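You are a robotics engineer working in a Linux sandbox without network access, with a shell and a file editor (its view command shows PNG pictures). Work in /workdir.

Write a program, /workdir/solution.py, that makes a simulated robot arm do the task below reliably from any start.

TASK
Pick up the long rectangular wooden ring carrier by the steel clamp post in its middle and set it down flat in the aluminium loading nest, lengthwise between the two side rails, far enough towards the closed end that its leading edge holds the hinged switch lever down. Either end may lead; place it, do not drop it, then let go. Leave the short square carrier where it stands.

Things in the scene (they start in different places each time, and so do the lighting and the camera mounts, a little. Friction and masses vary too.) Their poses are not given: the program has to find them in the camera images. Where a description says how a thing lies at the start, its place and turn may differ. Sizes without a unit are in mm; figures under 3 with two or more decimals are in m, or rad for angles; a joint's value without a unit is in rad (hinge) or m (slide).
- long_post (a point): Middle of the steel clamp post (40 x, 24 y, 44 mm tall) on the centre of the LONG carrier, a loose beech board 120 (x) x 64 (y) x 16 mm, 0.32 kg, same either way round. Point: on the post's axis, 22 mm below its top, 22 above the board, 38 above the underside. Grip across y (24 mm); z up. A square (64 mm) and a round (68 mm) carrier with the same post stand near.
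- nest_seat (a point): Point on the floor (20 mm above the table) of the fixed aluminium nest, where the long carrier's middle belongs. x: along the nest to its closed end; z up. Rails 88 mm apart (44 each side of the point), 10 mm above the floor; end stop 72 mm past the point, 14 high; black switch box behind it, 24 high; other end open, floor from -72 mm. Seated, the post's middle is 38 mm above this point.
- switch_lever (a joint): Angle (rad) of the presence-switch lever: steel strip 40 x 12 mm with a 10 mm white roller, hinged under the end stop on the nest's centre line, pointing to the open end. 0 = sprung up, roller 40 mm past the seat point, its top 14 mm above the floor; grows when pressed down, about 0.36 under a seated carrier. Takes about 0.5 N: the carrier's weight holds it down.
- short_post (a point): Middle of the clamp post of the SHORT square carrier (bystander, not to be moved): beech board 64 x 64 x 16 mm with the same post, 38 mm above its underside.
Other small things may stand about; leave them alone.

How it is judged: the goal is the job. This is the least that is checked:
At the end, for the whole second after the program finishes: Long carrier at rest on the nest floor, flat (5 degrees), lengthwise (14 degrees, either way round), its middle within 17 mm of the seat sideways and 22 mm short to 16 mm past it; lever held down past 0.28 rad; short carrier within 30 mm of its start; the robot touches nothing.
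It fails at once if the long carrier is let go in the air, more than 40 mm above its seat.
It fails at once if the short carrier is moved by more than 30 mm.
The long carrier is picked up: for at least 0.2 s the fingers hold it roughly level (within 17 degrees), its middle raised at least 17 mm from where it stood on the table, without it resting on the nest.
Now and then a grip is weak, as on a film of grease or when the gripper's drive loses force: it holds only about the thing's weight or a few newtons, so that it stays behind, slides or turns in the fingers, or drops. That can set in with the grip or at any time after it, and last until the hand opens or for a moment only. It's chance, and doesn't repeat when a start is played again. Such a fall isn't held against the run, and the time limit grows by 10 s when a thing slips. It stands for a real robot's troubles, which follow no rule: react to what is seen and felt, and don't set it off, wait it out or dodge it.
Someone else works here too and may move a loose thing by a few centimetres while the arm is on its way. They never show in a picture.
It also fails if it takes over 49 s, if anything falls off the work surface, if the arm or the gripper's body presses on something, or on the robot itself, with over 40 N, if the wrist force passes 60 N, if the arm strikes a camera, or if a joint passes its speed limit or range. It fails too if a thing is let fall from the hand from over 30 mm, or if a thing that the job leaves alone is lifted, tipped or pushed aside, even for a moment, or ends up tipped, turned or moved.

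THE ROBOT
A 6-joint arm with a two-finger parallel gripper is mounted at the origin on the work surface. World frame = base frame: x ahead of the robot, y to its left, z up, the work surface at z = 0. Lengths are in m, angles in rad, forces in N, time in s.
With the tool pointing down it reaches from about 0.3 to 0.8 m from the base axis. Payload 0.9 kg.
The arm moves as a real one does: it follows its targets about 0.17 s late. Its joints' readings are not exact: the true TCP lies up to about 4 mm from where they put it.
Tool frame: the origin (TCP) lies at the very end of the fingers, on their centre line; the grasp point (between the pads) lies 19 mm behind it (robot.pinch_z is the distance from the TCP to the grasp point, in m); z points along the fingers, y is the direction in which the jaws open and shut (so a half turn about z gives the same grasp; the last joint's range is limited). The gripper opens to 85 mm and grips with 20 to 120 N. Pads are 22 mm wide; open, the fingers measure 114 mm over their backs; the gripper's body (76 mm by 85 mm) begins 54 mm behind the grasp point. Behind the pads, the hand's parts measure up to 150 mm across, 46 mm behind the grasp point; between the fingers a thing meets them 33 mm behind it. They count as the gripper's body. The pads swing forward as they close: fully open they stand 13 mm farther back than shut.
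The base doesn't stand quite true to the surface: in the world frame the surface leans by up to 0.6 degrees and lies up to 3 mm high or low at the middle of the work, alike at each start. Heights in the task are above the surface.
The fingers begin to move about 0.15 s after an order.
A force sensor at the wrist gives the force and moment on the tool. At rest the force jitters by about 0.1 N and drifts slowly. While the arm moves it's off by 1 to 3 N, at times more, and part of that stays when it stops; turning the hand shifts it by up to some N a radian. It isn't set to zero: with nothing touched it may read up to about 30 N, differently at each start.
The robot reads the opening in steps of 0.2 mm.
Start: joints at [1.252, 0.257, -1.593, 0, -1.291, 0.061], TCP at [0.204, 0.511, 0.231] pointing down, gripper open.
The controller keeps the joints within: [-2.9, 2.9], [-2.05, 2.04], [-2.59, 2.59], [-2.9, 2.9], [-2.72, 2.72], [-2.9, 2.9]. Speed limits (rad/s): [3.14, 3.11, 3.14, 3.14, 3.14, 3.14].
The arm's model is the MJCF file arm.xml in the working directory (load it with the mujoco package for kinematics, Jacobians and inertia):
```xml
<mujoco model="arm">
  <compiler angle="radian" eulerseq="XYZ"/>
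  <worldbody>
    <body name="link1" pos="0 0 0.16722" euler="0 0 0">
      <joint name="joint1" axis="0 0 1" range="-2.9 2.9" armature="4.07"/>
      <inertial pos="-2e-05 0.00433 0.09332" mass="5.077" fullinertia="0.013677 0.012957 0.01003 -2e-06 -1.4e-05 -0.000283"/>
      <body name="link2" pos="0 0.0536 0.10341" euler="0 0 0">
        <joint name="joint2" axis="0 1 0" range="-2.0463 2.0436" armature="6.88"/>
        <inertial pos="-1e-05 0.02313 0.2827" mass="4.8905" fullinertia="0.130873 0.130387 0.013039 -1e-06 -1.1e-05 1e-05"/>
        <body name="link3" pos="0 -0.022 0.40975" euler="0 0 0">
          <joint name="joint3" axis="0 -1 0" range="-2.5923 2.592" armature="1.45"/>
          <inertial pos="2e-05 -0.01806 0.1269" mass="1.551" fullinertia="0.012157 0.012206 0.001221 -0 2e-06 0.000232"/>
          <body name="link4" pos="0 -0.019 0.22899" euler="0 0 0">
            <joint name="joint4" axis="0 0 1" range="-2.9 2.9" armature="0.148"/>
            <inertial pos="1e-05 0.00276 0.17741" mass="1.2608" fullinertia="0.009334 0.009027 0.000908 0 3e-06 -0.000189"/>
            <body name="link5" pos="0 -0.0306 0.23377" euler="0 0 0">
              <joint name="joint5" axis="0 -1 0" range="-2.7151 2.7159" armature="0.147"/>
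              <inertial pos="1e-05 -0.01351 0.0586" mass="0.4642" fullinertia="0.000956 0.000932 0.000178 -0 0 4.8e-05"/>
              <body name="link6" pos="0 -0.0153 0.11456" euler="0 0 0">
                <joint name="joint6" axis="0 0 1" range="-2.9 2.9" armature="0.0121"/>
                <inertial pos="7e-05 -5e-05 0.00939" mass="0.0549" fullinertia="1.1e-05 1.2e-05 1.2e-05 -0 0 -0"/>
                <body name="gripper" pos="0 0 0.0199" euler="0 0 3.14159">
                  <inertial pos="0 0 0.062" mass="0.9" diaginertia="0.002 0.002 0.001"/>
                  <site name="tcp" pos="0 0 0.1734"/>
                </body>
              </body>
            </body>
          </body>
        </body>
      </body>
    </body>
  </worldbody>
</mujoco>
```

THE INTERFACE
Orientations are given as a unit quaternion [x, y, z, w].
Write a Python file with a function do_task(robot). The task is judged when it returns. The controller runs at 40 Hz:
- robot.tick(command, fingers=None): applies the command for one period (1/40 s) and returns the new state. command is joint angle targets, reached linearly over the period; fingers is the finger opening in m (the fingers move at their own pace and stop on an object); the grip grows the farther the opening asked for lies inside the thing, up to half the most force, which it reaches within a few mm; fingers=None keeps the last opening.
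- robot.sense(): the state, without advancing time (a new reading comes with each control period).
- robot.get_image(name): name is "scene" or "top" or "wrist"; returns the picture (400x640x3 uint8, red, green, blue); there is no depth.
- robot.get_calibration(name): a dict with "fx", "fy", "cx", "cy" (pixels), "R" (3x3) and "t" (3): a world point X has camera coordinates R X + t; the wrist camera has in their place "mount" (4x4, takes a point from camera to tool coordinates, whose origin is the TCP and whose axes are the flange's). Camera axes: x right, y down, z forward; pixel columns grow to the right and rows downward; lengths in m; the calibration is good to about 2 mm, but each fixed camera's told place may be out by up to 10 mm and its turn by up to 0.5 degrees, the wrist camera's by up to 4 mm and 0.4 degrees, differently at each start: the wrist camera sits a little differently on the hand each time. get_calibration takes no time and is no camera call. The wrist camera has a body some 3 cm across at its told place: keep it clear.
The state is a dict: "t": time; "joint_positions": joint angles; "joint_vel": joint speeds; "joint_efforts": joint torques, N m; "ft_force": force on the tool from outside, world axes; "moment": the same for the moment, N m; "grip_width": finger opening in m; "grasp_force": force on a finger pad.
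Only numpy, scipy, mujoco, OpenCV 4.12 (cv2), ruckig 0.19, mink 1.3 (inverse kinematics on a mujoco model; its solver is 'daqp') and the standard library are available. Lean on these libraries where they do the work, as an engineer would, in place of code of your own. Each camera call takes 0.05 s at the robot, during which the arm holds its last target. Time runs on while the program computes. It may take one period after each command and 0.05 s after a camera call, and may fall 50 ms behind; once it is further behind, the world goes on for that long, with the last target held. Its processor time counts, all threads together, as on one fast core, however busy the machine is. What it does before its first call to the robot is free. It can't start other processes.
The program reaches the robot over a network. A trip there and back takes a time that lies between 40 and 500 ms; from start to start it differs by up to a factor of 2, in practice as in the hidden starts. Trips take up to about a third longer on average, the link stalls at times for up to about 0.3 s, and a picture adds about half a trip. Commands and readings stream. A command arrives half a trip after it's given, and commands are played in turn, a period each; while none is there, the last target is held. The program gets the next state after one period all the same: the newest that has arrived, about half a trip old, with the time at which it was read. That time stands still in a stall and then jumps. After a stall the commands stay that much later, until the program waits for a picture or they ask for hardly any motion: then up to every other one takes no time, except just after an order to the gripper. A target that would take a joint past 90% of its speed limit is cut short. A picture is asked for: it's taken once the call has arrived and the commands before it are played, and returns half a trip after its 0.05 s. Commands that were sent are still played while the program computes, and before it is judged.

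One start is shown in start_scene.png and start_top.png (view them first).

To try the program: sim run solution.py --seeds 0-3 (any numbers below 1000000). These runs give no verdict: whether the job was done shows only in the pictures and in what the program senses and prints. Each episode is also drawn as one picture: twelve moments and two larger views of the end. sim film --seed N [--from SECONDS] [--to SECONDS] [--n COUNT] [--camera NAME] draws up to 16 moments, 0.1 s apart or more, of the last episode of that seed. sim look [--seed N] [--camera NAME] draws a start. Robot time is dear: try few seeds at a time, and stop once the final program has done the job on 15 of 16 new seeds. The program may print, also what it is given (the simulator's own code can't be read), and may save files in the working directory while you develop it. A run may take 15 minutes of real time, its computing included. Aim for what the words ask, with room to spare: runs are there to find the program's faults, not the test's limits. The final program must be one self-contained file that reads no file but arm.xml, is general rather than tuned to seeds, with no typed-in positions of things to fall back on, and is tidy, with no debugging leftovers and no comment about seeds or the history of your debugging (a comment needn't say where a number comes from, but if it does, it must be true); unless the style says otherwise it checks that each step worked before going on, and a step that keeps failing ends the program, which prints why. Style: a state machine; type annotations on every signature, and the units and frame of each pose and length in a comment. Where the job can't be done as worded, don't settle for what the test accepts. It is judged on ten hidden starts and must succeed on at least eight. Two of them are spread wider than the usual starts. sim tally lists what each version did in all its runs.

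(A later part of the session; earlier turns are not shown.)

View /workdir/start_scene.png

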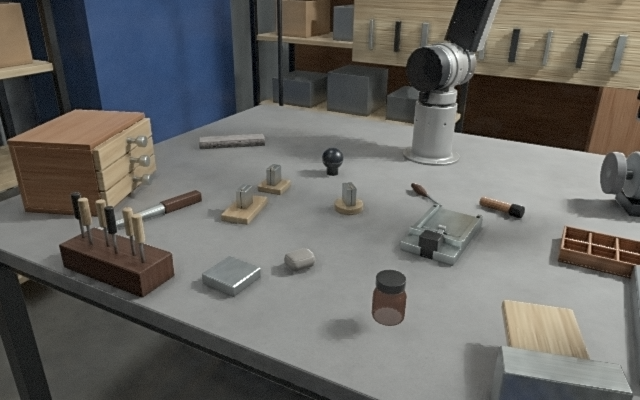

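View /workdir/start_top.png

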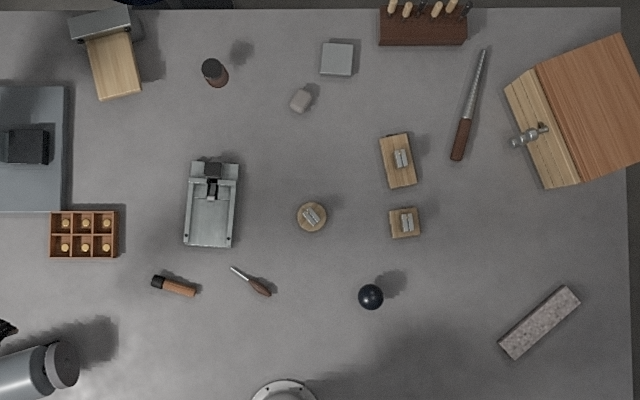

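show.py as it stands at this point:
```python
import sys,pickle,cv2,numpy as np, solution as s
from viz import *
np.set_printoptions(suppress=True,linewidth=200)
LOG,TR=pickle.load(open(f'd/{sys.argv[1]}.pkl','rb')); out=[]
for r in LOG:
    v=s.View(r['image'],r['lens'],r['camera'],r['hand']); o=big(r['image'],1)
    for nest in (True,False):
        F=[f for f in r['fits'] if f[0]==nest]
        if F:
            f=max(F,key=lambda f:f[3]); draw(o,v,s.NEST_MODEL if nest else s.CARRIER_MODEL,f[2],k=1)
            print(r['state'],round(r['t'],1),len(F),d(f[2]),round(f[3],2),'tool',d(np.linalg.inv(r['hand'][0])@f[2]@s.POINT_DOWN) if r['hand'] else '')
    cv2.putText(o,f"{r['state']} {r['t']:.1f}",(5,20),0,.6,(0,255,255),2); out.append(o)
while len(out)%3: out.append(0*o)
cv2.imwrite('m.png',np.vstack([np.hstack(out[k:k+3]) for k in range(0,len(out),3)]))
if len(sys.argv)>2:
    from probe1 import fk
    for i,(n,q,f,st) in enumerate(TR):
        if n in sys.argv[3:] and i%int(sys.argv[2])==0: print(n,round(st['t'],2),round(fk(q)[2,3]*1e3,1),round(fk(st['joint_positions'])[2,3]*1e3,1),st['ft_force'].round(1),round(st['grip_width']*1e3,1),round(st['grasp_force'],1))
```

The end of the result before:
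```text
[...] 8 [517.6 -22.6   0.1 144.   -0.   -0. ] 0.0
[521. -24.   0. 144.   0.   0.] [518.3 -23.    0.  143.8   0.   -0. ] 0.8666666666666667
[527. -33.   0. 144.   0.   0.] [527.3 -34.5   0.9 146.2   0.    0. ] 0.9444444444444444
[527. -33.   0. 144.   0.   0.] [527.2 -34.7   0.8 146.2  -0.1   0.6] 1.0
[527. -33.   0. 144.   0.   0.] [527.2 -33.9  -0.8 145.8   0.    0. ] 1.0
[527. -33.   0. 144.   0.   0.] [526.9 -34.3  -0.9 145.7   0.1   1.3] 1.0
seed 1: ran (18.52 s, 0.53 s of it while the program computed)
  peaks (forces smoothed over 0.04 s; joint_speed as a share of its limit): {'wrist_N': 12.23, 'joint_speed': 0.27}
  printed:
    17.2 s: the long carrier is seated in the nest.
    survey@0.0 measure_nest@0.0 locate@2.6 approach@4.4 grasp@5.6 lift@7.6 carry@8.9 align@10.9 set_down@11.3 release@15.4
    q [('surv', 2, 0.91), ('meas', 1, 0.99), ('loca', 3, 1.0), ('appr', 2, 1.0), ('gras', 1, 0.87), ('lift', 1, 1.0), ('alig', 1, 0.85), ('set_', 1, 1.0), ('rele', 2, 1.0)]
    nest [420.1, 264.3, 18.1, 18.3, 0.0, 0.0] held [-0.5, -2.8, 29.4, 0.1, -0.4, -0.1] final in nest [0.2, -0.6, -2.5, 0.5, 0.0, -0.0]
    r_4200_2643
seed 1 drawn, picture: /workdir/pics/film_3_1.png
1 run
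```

```bash
cd /workdir; python show.py r_4200_2643 3 grasp lift carry set_down release
```

View /workdir/m.png

View /workdir/pics/film_3_1.png

```text
survey 0.1 1 [413.6 273.6  19.9  17.9  -0.    0. ] 0.91 tool 
survey 0.1 1 [517.6 -22.6   0.1 144.   -0.   -0. ] 0.9 tool 
measure_nest 2.6 1 [420.1 264.3  18.1  18.3  -0.   -0. ] 0.99 tool [-22.1  10.9 132.6  -0.5  -0.   -0. ]
locate 4.4 3 [527.4 -34.7   1.  146.3   0.    0.7] 1.0 tool [ 15.8   4.7 149.  177.8   0.    0.8]
approach 5.6 2 [526.8 -34.2  -1.4 -34.2  -0.1  -1.4] 1.0 tool [-1.2  0.7 78.4  0.4  0.  -1.5]
grasp 7.0 1 [526.9 -33.5  -3.4 -33.8  -0.9  -1.4] 0.87 tool [-0.8 -0.7 28.4 -0.5  0.8 -1.4]
lift 8.9 1 [527.8 -31.6  69.8 -33.9  -0.2  -0.1] 1.0 tool [-0.6 -2.5 30.9 -0.3  0.2 -0.1]
align 11.3 1 [420.3 264.1  75.8  18.1   0.4  -0. ] 0.85 tool [-0.6 -2.8 30.  -0.2 -0.2 -0.1]
set_down 15.4 1 [420.4 264.4  16.1  18.    0.2  -0. ] 1.0 tool [-0.5 -2.8 29.4  0.1 -0.4 -0.1]
release 17.2 2 [420.3 263.3  15.   18.5   0.4  -0.9] 1.0 tool [ -0.3  -1.9 104.8  -0.4  -0.6  -1. ]
grasp 5.59 75.9 76.8 [ -0.5 -10.1  -4.6] 72.0 0.0
grasp 5.66 75.2 76.5 [ -0.7 -10.1  -4.6] 72.0 0.0
grasp 5.73 72.6 76.3 [ -0.7 -10.   -4.5] 72.0 0.0
grasp 5.81 68.0 75.8 [ -0.8 -10.3  -4.5] 72.0 0.0
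grasp 5.88 62.7 74.4 [ -0.7 -10.1  -4.5] 72.0 0.0
grasp 5.97 57.5 71.0 [ -1.2 -10.1  -4.6] 72.0 0.0
grasp 6.03 52.2 67.1 [ -0.5 -10.5  -4.1] 72.0 0.0
grasp 6.11 47.0 62.0 [-0.6 -9.5 -4.9] 72.0 0.0
grasp 6.19 41.7 56.3 [-0.7 -9.6 -4.9] 72.0 0.0
grasp 6.27 36.5 51.1 [-0.8 -9.9 -4.5] 72.0 0.0
grasp 6.34 31.3 46.0 [ -1.  -10.1  -5.2] 72.0 0.0
grasp 6.41 27.1 41.3 [-0.4 -9.7 -4.3] 72.0 0.0
grasp 6.48 25.0 36.2 [ -0.1 -10.3  -5.3] 72.0 0.0
grasp 6.56 24.6 31.4 [-0.2 -9.6 -5. ] 72.0 0.0
grasp 6.64 24.6 27.5 [ -0.3 -10.   -4.9] 72.0 0.0
grasp 6.72 24.6 25.8 [ -0.7 -10.3  -4.8] 72.0 0.0
grasp 6.78 24.6 25.2 [ -0.5 -10.   -4.8] 72.0 0.0
grasp 6.99 24.6 25.0 [-0.3 -9.8 -4.7] 72.0 0.0
grasp 7.07 24.6 24.9 [ -0.2 -10.   -4.7] 72.0 0.0
grasp 7.13 24.6 24.8 [-0.4 -9.9 -4.5] 72.0 0.0
grasp 7.21 24.6 24.8 [ -0.4 -10.1  -4.8] 66.3 0.0
grasp 7.28 24.6 24.7 [ -0.3 -10.1  -4.8] 55.3 0.0
grasp 7.36 24.6 24.7 [ -0.6 -10.1  -4.6] 43.9 0.0
grasp 7.43 24.6 24.7 [ -0.4 -10.   -4.6] 32.5 0.0
grasp 7.52 24.6 24.8 [-3.1 -8.4 16. ] 23.2 65.1
grasp 7.58 24.6 24.8 [-1.7 -9.9  7.8] 23.2 63.6
lift 7.66 24.7 24.8 [-1.8 -9.8  7.7] 23.2 63.6
lift 7.74 26.3 24.9 [-1.5 -9.8  7.7] 23.2 63.6
lift 7.81 30.5 24.8 [-1.5 -9.8  7.5] 23.2 63.6
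lift 7.88 37.5 24.8 [-1.6 -9.8  7.6] 23.2 63.6
lift 7.96 47.4 25.1 [  0.1 -10.   -9. ] 23.2 61.2
lift 8.03 59.6 27.9 [-0.7 -9.8 -8. ] 23.6 29.6
lift 8.12 72.4 35.9 [ -1.  -10.   -9.3] 23.2 64.8
lift 8.18 83.6 46.0 [ -0.6 -10.1  -9.3] 23.2 64.8
lift 8.26 92.2 59.2 [ -0.7 -10.4  -8.4] 23.2 64.8
lift 8.33 97.9 71.4 [ -0.5 -10.3  -8.1] 23.2 64.8
lift 8.41 100.8 82.0 [ -0.  -10.   -7.9] 23.2 64.8
lift 8.48 101.4 90.3 [-0.1 -9.8 -8.1] 23.2 64.8
lift 8.57 101.4 96.3 [ -0.5 -10.1  -8.1] 23.2 64.8
lift 8.63 101.4 98.8 [-0.6 -9.8 -8. ] 23.2 64.8
lift 8.71 101.4 99.9 [ -0.5 -10.2  -8.4] 23.2 64.8
carry 8.92 101.4 100.8 [ -0.8 -10.   -8.5] 23.2 64.8
carry 8.99 101.4 101.0 [-0.6 -9.9 -8.6] 23.2 64.8
carry 9.07 101.5 101.1 [ -0.6 -10.1  -8.6] 23.2 64.8
carry 9.15 101.6 101.3 [ -0.4 -10.1  -8.4] 23.2 64.8
carry 9.22 101.8 101.7 [ -0.4 -10.9  -8.3] 23.2 64.8
carry 9.29 102.0 102.6 [ -0.4 -10.1  -8.7] 23.2 64.8
carry 9.37 102.3 103.3 [ -0.1 -11.6  -8.2] 23.2 64.8
carry 9.45 102.7 103.1 [ -0.5 -10.5  -8.6] 23.2 64.8
carry 9.52 103.1 102.9 [ -0.8 -10.6  -8.6] 23.2 64.8
carry 9.59 103.4 103.2 [ -0.4 -10.2  -8. ] 23.2 64.8
carry 9.68 103.8 103.7 [  0.3 -10.6  -8.9] 23.2 64.9
carry 9.75 104.1 104.1 [ -0.4 -10.4  -7.7] 23.2 64.9
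carry 9.82 104.5 104.4 [  0.7 -10.7  -7.7] 23.2 64.9
carry 9.89 104.8 104.5 [  0.1 -10.8  -8.5] 23.2 64.9
carry 9.97 105.1 104.6 [ -0.3 -10.5  -9.4] 23.2 64.9
carry 10.04 105.3 104.9 [  0.6 -10.9  -8.4] 23.2 64.9
carry 10.12 105.4 106.4 [  0.2 -10.6  -7.7] 23.2 64.9
carry 10.2 105.4 107.3 [  0.4 -10.   -7.6] 23.2 64.9
carry 10.28 105.5 107.3 [  0.8 -11.6  -7.9] 23.2 64.9
carry 10.35 105.5 107.2 [  0.9 -11.7  -7.9] 23.2 64.9
carry 10.43 105.6 107.1 [  1.2 -11.1  -7.9] 23.2 64.9
carry 10.49 105.6 106.4 [  1.9 -11.4  -8.8] 23.2 64.9
carry 10.57 105.7 106.0 [  0.7 -10.8  -9.3] 23.2 64.9
carry 10.65 105.7 106.2 [  0.6 -10.6  -9. ] 23.2 64.9
carry 10.72 105.8 106.5 [ -0.  -10.5  -8.8] 23.2 64.9
carry 10.8 105.8 106.7 [-0.5 -9.5 -8.8] 23.2 64.9
carry 10.88 105.8 106.8 [ -0.2 -10.3  -8.2] 23.2 64.9
set_down 11.3 105.8 105.8 [  0.7 -11.1  -8.7] 23.2 64.9
set_down 11.38 105.2 105.8 [  1.  -11.   -8.6] 23.2 64.9
set_down 11.45 102.6 105.8 [  0.8 -11.2  -8.5] 23.2 64.9
set_down 11.53 98.0 105.6 [  0.9 -11.4  -8.4] 23.2 64.9
set_down 11.6 92.7 105.1 [  0.5 -10.9  -8.5] 23.2 64.9
set_down 11.68 87.5 103.6 [  0.6 -11.4  -8.1] 23.2 64.9
set_down 11.75 82.2 99.5 [  0.8 -10.9  -8.2] 23.2 64.9
set_down 11.82 77.0 93.8 [  0.6 -10.9  -8.2] 23.2 64.9
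set_down 11.89 71.7 88.6 [  0.6 -10.6  -8.1] 23.2 64.9
set_down 11.97 66.5 82.2 [  0.8 -11.7  -8.1] 23.2 64.9
set_down 12.05 61.2 76.8 [  1.  -11.2  -8.3] 23.2 64.9
set_down 12.12 56.6 71.5 [  1.  -10.8  -8.7] 23.2 64.9
set_down 12.21 53.8 65.7 [  0.7 -10.7  -8. ] 23.2 64.9
set_down 12.28 53.1 60.7 [  0.5 -10.9  -8.6] 23.2 64.9
set_down 12.35 53.0 57.2 [  0.8 -11.2  -8.7] 23.2 64.9
set_down 12.43 53.0 54.6 [  0.3 -11.3  -8.1] 23.2 64.9
set_down 12.5 53.0 53.8 [  0.3 -10.8  -7.8] 23.2 64.9
set_down 12.57 53.0 53.5 [  0.4 -10.8  -7.6] 23.2 64.9
set_down 12.66 52.7 53.5 [  0.3 -10.8  -7.6] 23.2 64.9
set_down 12.73 52.4 53.3 [  0.3 -10.8  -7.4] 23.2 64.9
set_down 12.8 52.1 53.1 [  0.3 -10.8  -7.6] 23.2 64.9
set_down 12.88 51.8 52.8 [  0.5 -10.8  -7.7] 23.2 64.9
set_down 12.96 51.5 52.5 [  0.5 -10.7  -7.7] 23.2 64.9
set_down 13.03 51.2 52.2 [  0.3 -10.9  -7.6] 23.2 64.9
set_down 13.1 50.9 51.8 [  0.4 -10.9  -7.7] 23.2 64.9
set_down 13.18 50.6 51.5 [  0.4 -10.9  -7.7] 23.2 64.9
set_down 13.26 50.3 51.2 [  0.5 -10.8  -7.8] 23.2 64.9
set_down 13.33 50.0 50.9 [  0.6 -10.8  -7.8] 23.2 64.9
set_down 13.4 49.7 50.6 [  0.5 -11.   -7.7] 23.2 64.9
set_down 13.48 49.4 50.3 [  0.5 -11.   -7.7] 23.2 64.9
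set_down 13.55 49.1 50.0 [  0.6 -10.8  -7.7] 23.2 64.9
set_down 13.63 48.8 49.7 [  0.6 -11.   -7.9] 23.2 64.9
set_down 13.7 48.5 49.4 [  0.6 -10.9  -8. ] 23.2 64.9
set_down 13.78 48.2 49.1 [  0.6 -10.8  -8. ] 23.2 64.9
set_down 13.86 47.9 48.8 [  0.7 -10.6  -8.2] 23.2 64.9
set_down 13.93 47.6 48.5 [  0.5 -10.6  -8.2] 23.2 64.9
set_down 14.0 47.3 48.2 [  0.6 -10.8  -8.1] 23.2 64.9
set_down 14.08 47.0 47.9 [  0.6 -10.7  -8. ] 23.2 64.9
set_down 14.16 46.7 47.6 [  0.6 -10.6  -7.9] 23.2 64.9
set_down 14.22 46.4 47.3 [  0.6 -10.7  -7.9] 23.2 64.9
set_down 14.3 46.1 47.1 [  0.6 -10.8  -8. ] 23.2 64.9
set_down 14.38 45.8 46.7 [  0.4 -10.7  -7.9] 23.2 64.9
set_down 14.45 45.5 46.4 [  0.1 -10.7  -8.1] 23.2 64.9
set_down 14.53 45.2 46.1 [  0.3 -10.7  -8.2] 23.2 64.9
set_down 14.6 44.9 45.8 [  0.5 -10.7  -8.2] 23.2 64.9
set_down 14.68 44.6 45.5 [ -0.1 -10.6  -5.3] 23.2 65.3
set_down 14.76 44.3 45.6 [ -1.  -10.6  -2. ] 23.2 65.8
set_down 14.82 44.2 45.5 [ -1.7 -10.6   1.7] 23.2 66.3
set_down 14.9 44.5 45.5 [ -2.5 -10.3   4.8] 23.2 66.7
set_down 14.97 45.3 45.4 [ -2.6 -10.5   5.7] 23.2 66.8
set_down 15.05 45.5 45.4 [ -2.8 -10.3   5.6] 23.2 66.8
set_down 15.12 45.5 45.4 [ -2.7 -10.4   5.6] 23.2 66.8
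set_down 15.21 45.5 45.5 [ -2.7 -10.5   5.6] 23.2 66.8
set_down 15.28 45.5 45.4 [ -2.7 -10.5   5.5] 23.2 66.8
release 15.48 45.5 45.5 [ -2.6 -10.5   5.5] 23.2 66.8
release 15.53 45.5 45.5 [ -2.6 -10.4   5.5] 23.2 66.8
release 15.64 45.5 45.5 [ -2.7 -10.4   5.6] 23.2 66.8
release 15.71 45.5 45.3 [ -0.2 -10.9  -5.4] 31.4 0.0
release 15.78 45.5 45.4 [  0.5 -10.4  -4.6] 42.6 0.0
release 15.87 45.5 45.4 [  0.4 -10.7  -4.8] 55.1 0.0
release 15.94 45.5 45.4 [  0.4 -10.6  -4.9] 65.8 0.0
release 16.01 46.3 45.4 [  0.3 -10.7  -4.8] 72.0 0.0
release 16.08 49.6 45.4 [  0.4 -10.6  -4.9] 72.0 0.0
release 16.16 55.7 45.4 [  0.3 -10.6  -4.9] 72.0 0.0
release 16.23 64.6 45.3 [  0.5 -10.3  -4.8] 72.0 0.0
release 16.31 76.1 46.3 [  0.6 -10.3  -5.6] 72.0 0.0
release 16.38 88.8 50.4 [  0.4 -11.2  -5.7] 72.0 0.0
release 16.47 100.5 59.8 [  0.3 -10.9  -6.2] 72.0 0.0
release 16.53 109.7 69.9 [  0.1 -10.6  -5.4] 72.0 0.0
release 16.62 116.0 83.4 [  1.  -10.8  -4.7] 72.0 0.0
release 16.69 119.5 94.8 [  1.1 -11.2  -4.5] 72.0 0.0
release 16.76 120.4 103.5 [  0.6 -10.8  -4.5] 72.0 0.0
release 16.84 120.5 111.7 [  0.9 -10.6  -4.9] 72.0 0.0
release 16.91 120.5 115.9 [  0.8 -11.1  -4.8] 72.0 0.0
release 16.98 120.5 118.3 [  0.2 -11.1  -4.4] 72.0 0.0
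release 17.07 120.5 119.3 [  0.3 -11.   -4.9] 72.0 0.0
```

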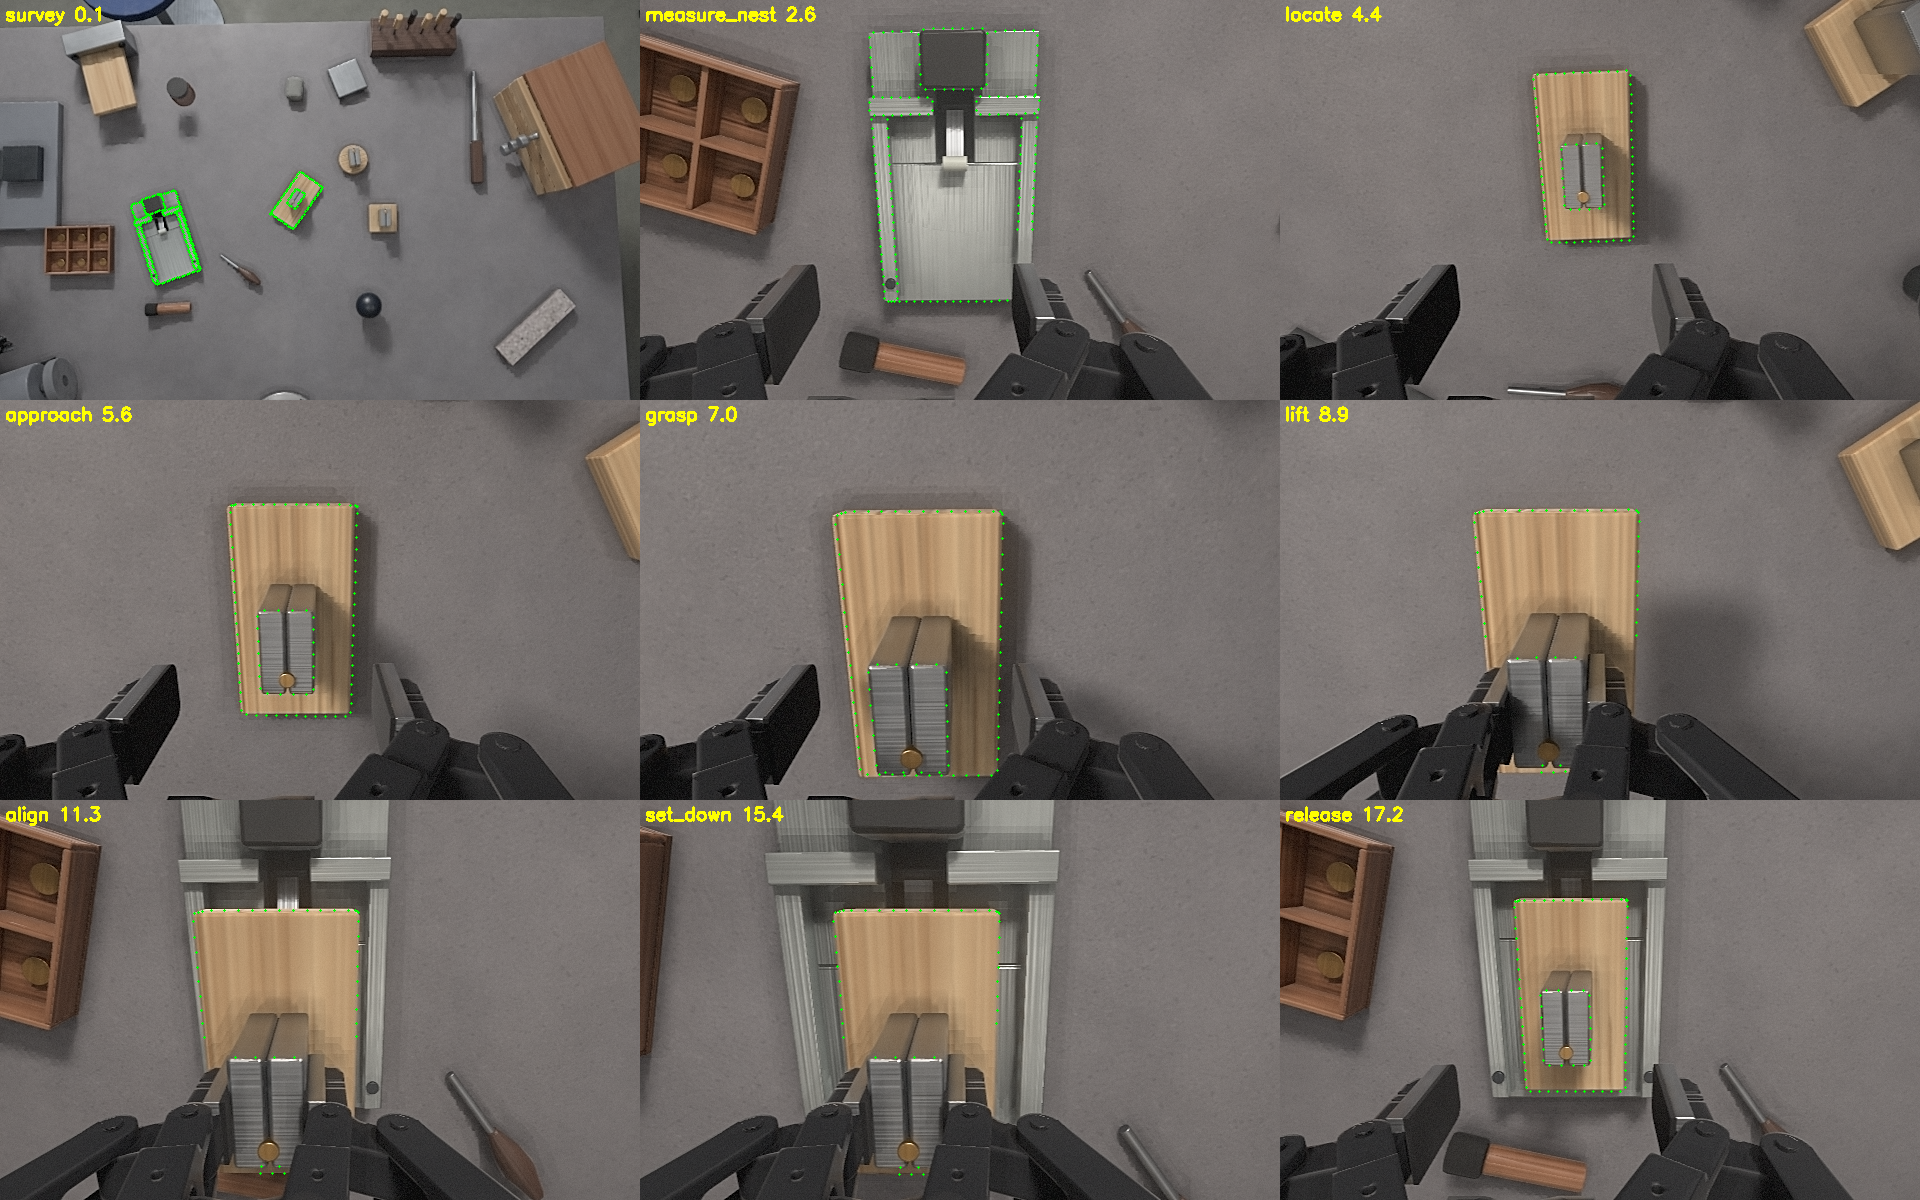

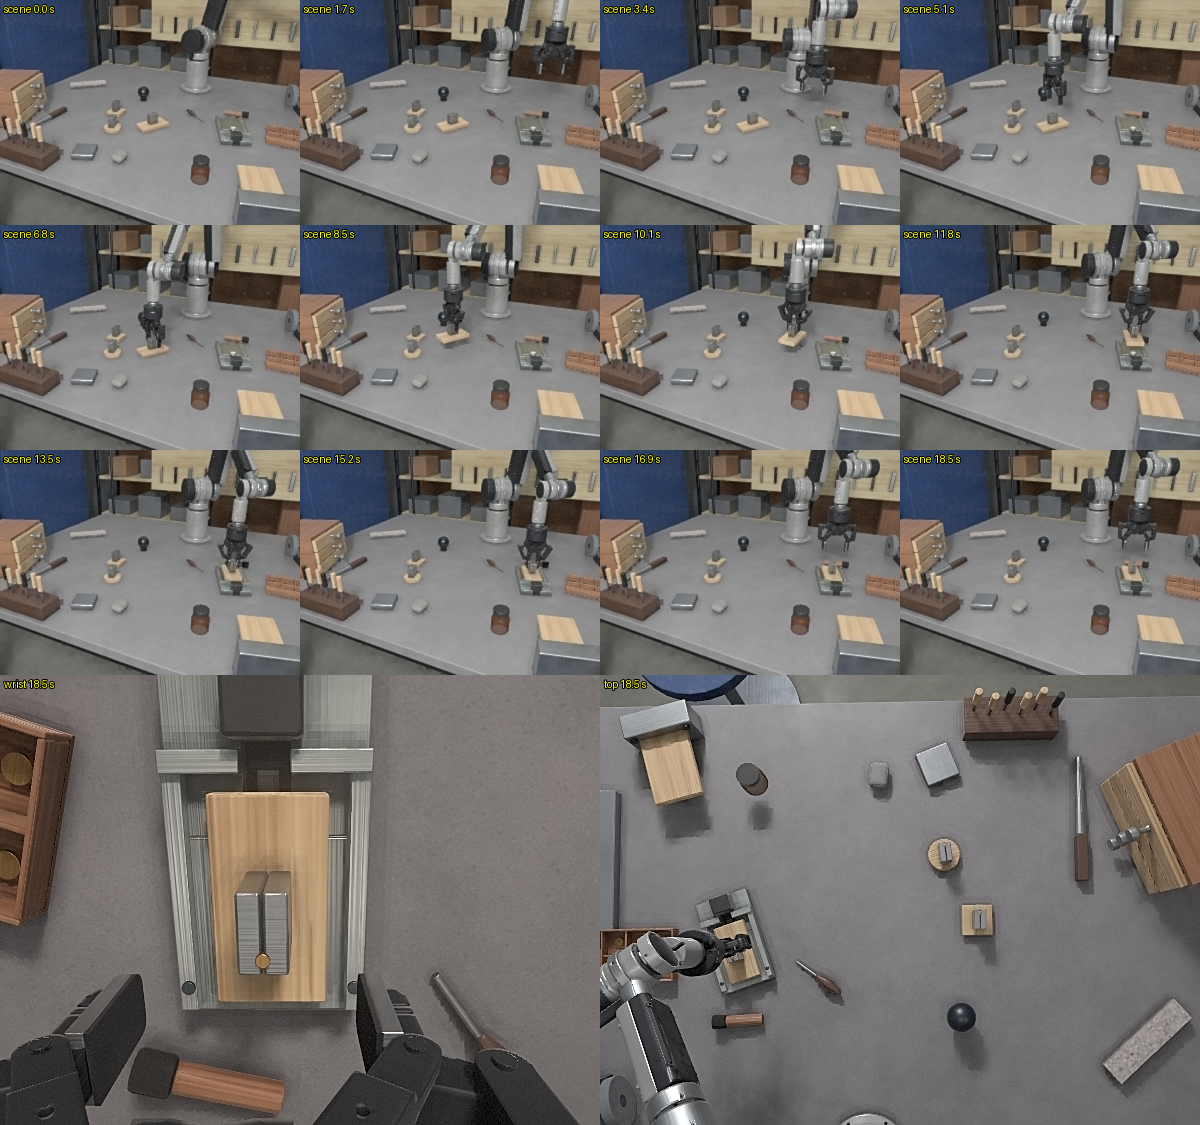

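```bash
cd /workdir; cat > f_grip.py <<'E'
def FAULT(job,cur):
    a=job.arm; g=a.grip
    def grip():
        for o in (.024,.0235,.023,.0225,.022,.021,.020,.018,.0225):
            a.opening=o
            for i in range(40 if o==.024 else 14): a.tick()
            print(o,a.state['grip_width'],round(a.state['grasp_force'],1),a.force().round(1))
        a.opening=.022
        for i in range(14): a.tick()
        f0=a.force()[2]; z=a.target[2,3]; cur[0]='press'
        a.move([at_height(a.target,z-.006)],CREEP,lambda:a.force()[2]-f0>32)
        a.move([at_height(a.target,z)],APPROACH); a.open(); cur[0]='grasp'; a.grip=g
        return g()
    a.grip=grip
E
cat solution.py hook.py f_grip.py > dbg.py; sim run dbg.py --seeds 3; python show.py $(ls -t d | head -1 | sed s/.pkl//) 4 press
```

```text
seed 3: ran (26.98 s, 0.67 s of it while the program computed)
  peaks (forces smoothed over 0.04 s; joint_speed as a share of its limit): {'wrist_N': 41.23, 'joint_speed': 0.29}; upsets: ['long was moved 25 mm at 4.2 s']
  printed:
    0.024 0.024054 6.7 [5.1 0.1 3.4]
    0.0235 0.023843 17.1 [3.4 0.  8.8]
    0.023 0.023632 30.5 [ 2.6  0.7 12.4]
    0.0225 0.023421 45.5 [ 1.7  1.6 14.9]
    0.022 0.023421 58.0 [ 1.6  2.  16.4]
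    0.021 0.023421 58.0 [ 1.5  2.  16.2]
    0.02 0.023421 58.0 [ 1.5  2.  16.2]
    0.018 0.023421 58.0 [ 1.5  2.  16.2]
    0.0225 0.023421 58.0 [ 1.5  2.1 16.3]
    25.7 s: the long carrier is seated in the nest.
    survey@0.0 measure_nest@0.0 locate@2.8 approach@5.6 grasp@6.7 lift@15.4 carry@16.6 align@20.0 set_down@20.4 release@23.9
    q [('surv', 2, 0.87), ('meas', 1, 0.88), ('loca', 3, 1.0), ('appr', 2, 1.0), ('gras', 1, 0.93), ('lift', 1, 1.0), ('alig', 1, 0.85), ('set_', 1, 0.85), ('rele', 2, 0.93)]
    nest [441.7, 241.8, 19.0, 3.7, 0.0, 0.0] held [-0.4, 0.3, 23.9, 0.0, 0.6, 0.1] final in nest [1.6, 1.1, 2.0, 0.5, -0.0, 0.0]
    r_4416_2418
seed 3 drawn, picture: /workdir/pics/film_4_3.png
1 run
survey 0.1 1 [442.  234.9  19.9   3.2   0.    0. ] 0.87 tool 
survey 0.1 1 [ 570.  -353.6    0.2   10.8    0.    -0. ] 0.85 tool 
measure_nest 2.8 1 [441.7 241.8  19.    3.7  -0.    0. ] 0.88 tool [-25.4  -6.4 132.2  -0.5  -0.1  -0. ]
locate 5.6 3 [ 558.7 -326.1    2.9   15.2   -1.3   -1.5] 1.0 tool [ -6.3 -28.6 147.3  -4.3   1.2  -1.5]
approach 6.7 2 [ 558.8 -325.6    2.7   15.2   -1.1   -1.7] 1.0 tool [ 0.2 -0.7 75.7  0.1  1.  -1.7]
grasp 8.1 1 [ 558.6 -325.6    2.6   15.2   -0.5   -1.4] 0.93 tool [-0.1  0.5 25.4  0.2  0.5 -1.3]
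lift 16.6 1 [ 557.8 -325.3   75.2   15.3   -0.3    0. ] 1.0 tool [-0.8  0.3 25.4  0.1  0.3  0. ]
align 20.4 1 [441.8 240.6  77.    3.7   0.2   0. ] 0.85 tool [-0.7  1.  23.6  0.1  0.1  0. ]
set_down 23.9 1 [442.5 242.7  18.7   3.7  -0.6   0.1] 0.85 tool [-0.4  0.3 23.9  0.   0.6  0.1]
release 25.7 2 [443.  244.5  17.7   3.3  -1.5   1.6] 0.93 tool [ 1.  -2.  99.4  0.4  1.6  1.7]
press 12.34 27.5 27.9 [ 1.4  2.  16.3] 23.4 58.0
press 12.43 27.1 27.9 [ 1.5  2.1 16.3] 23.4 58.0
press 12.53 26.7 27.9 [ 1.4  2.2 16.4] 23.4 58.0
press 12.64 26.3 27.9 [ 1.6  2.  16.4] 23.4 58.0
press 12.74 25.9 27.9 [ 1.4  2.1 16.4] 23.4 58.0
press 12.83 25.5 27.9 [ 1.5  2.  16.4] 23.4 58.0
press 12.93 25.1 27.9 [ 1.5  2.  16.3] 23.4 58.0
press 12.99 24.7 27.9 [ 1.5  2.1 16.3] 23.4 58.0
press 13.13 24.3 27.9 [ 0.9  2.4 17. ] 23.4 58.0
press 13.23 23.9 27.9 [ 0.4  3.  21.2] 23.4 58.6
press 13.33 23.5 27.8 [-0.2  3.5 23.8] 23.4 59.0
press 13.43 23.1 27.8 [-0.   4.3 26.2] 23.4 59.3
press 13.54 22.7 27.8 [-0.5  5.1 28.7] 23.4 59.6
press 13.64 22.3 27.8 [-0.7  5.6 31.4] 23.4 59.9
press 13.74 21.9 27.8 [-1.7  5.6 33.9] 23.4 60.3
press 13.83 21.6 27.8 [-2.   6.  36.2] 23.4 60.6
press 13.93 21.9 27.7 [-2.6  6.3 38.7] 23.4 60.8
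press 14.03 24.4 27.7 [-2.9  6.5 40.1] 23.4 60.9
press 14.14 27.1 25.0 [ 5.9 -0.6  6.7] 23.4 55.5
press 14.23 27.6 24.5 [ 5.9 -1.5  2.7] 23.6 31.4
press 14.33 27.6 24.5 [ 6.6 -1.   2.5] 23.6 30.9
press 14.43 27.6 24.5 [ 6.8 -1.2  2.2] 23.6 30.9
press 14.53 27.6 24.5 [ 5.1 -0.2  0. ] 34.4 0.0
press 14.63 27.6 25.5 [ 5.  -0.4  0.1] 49.4 0.0
```

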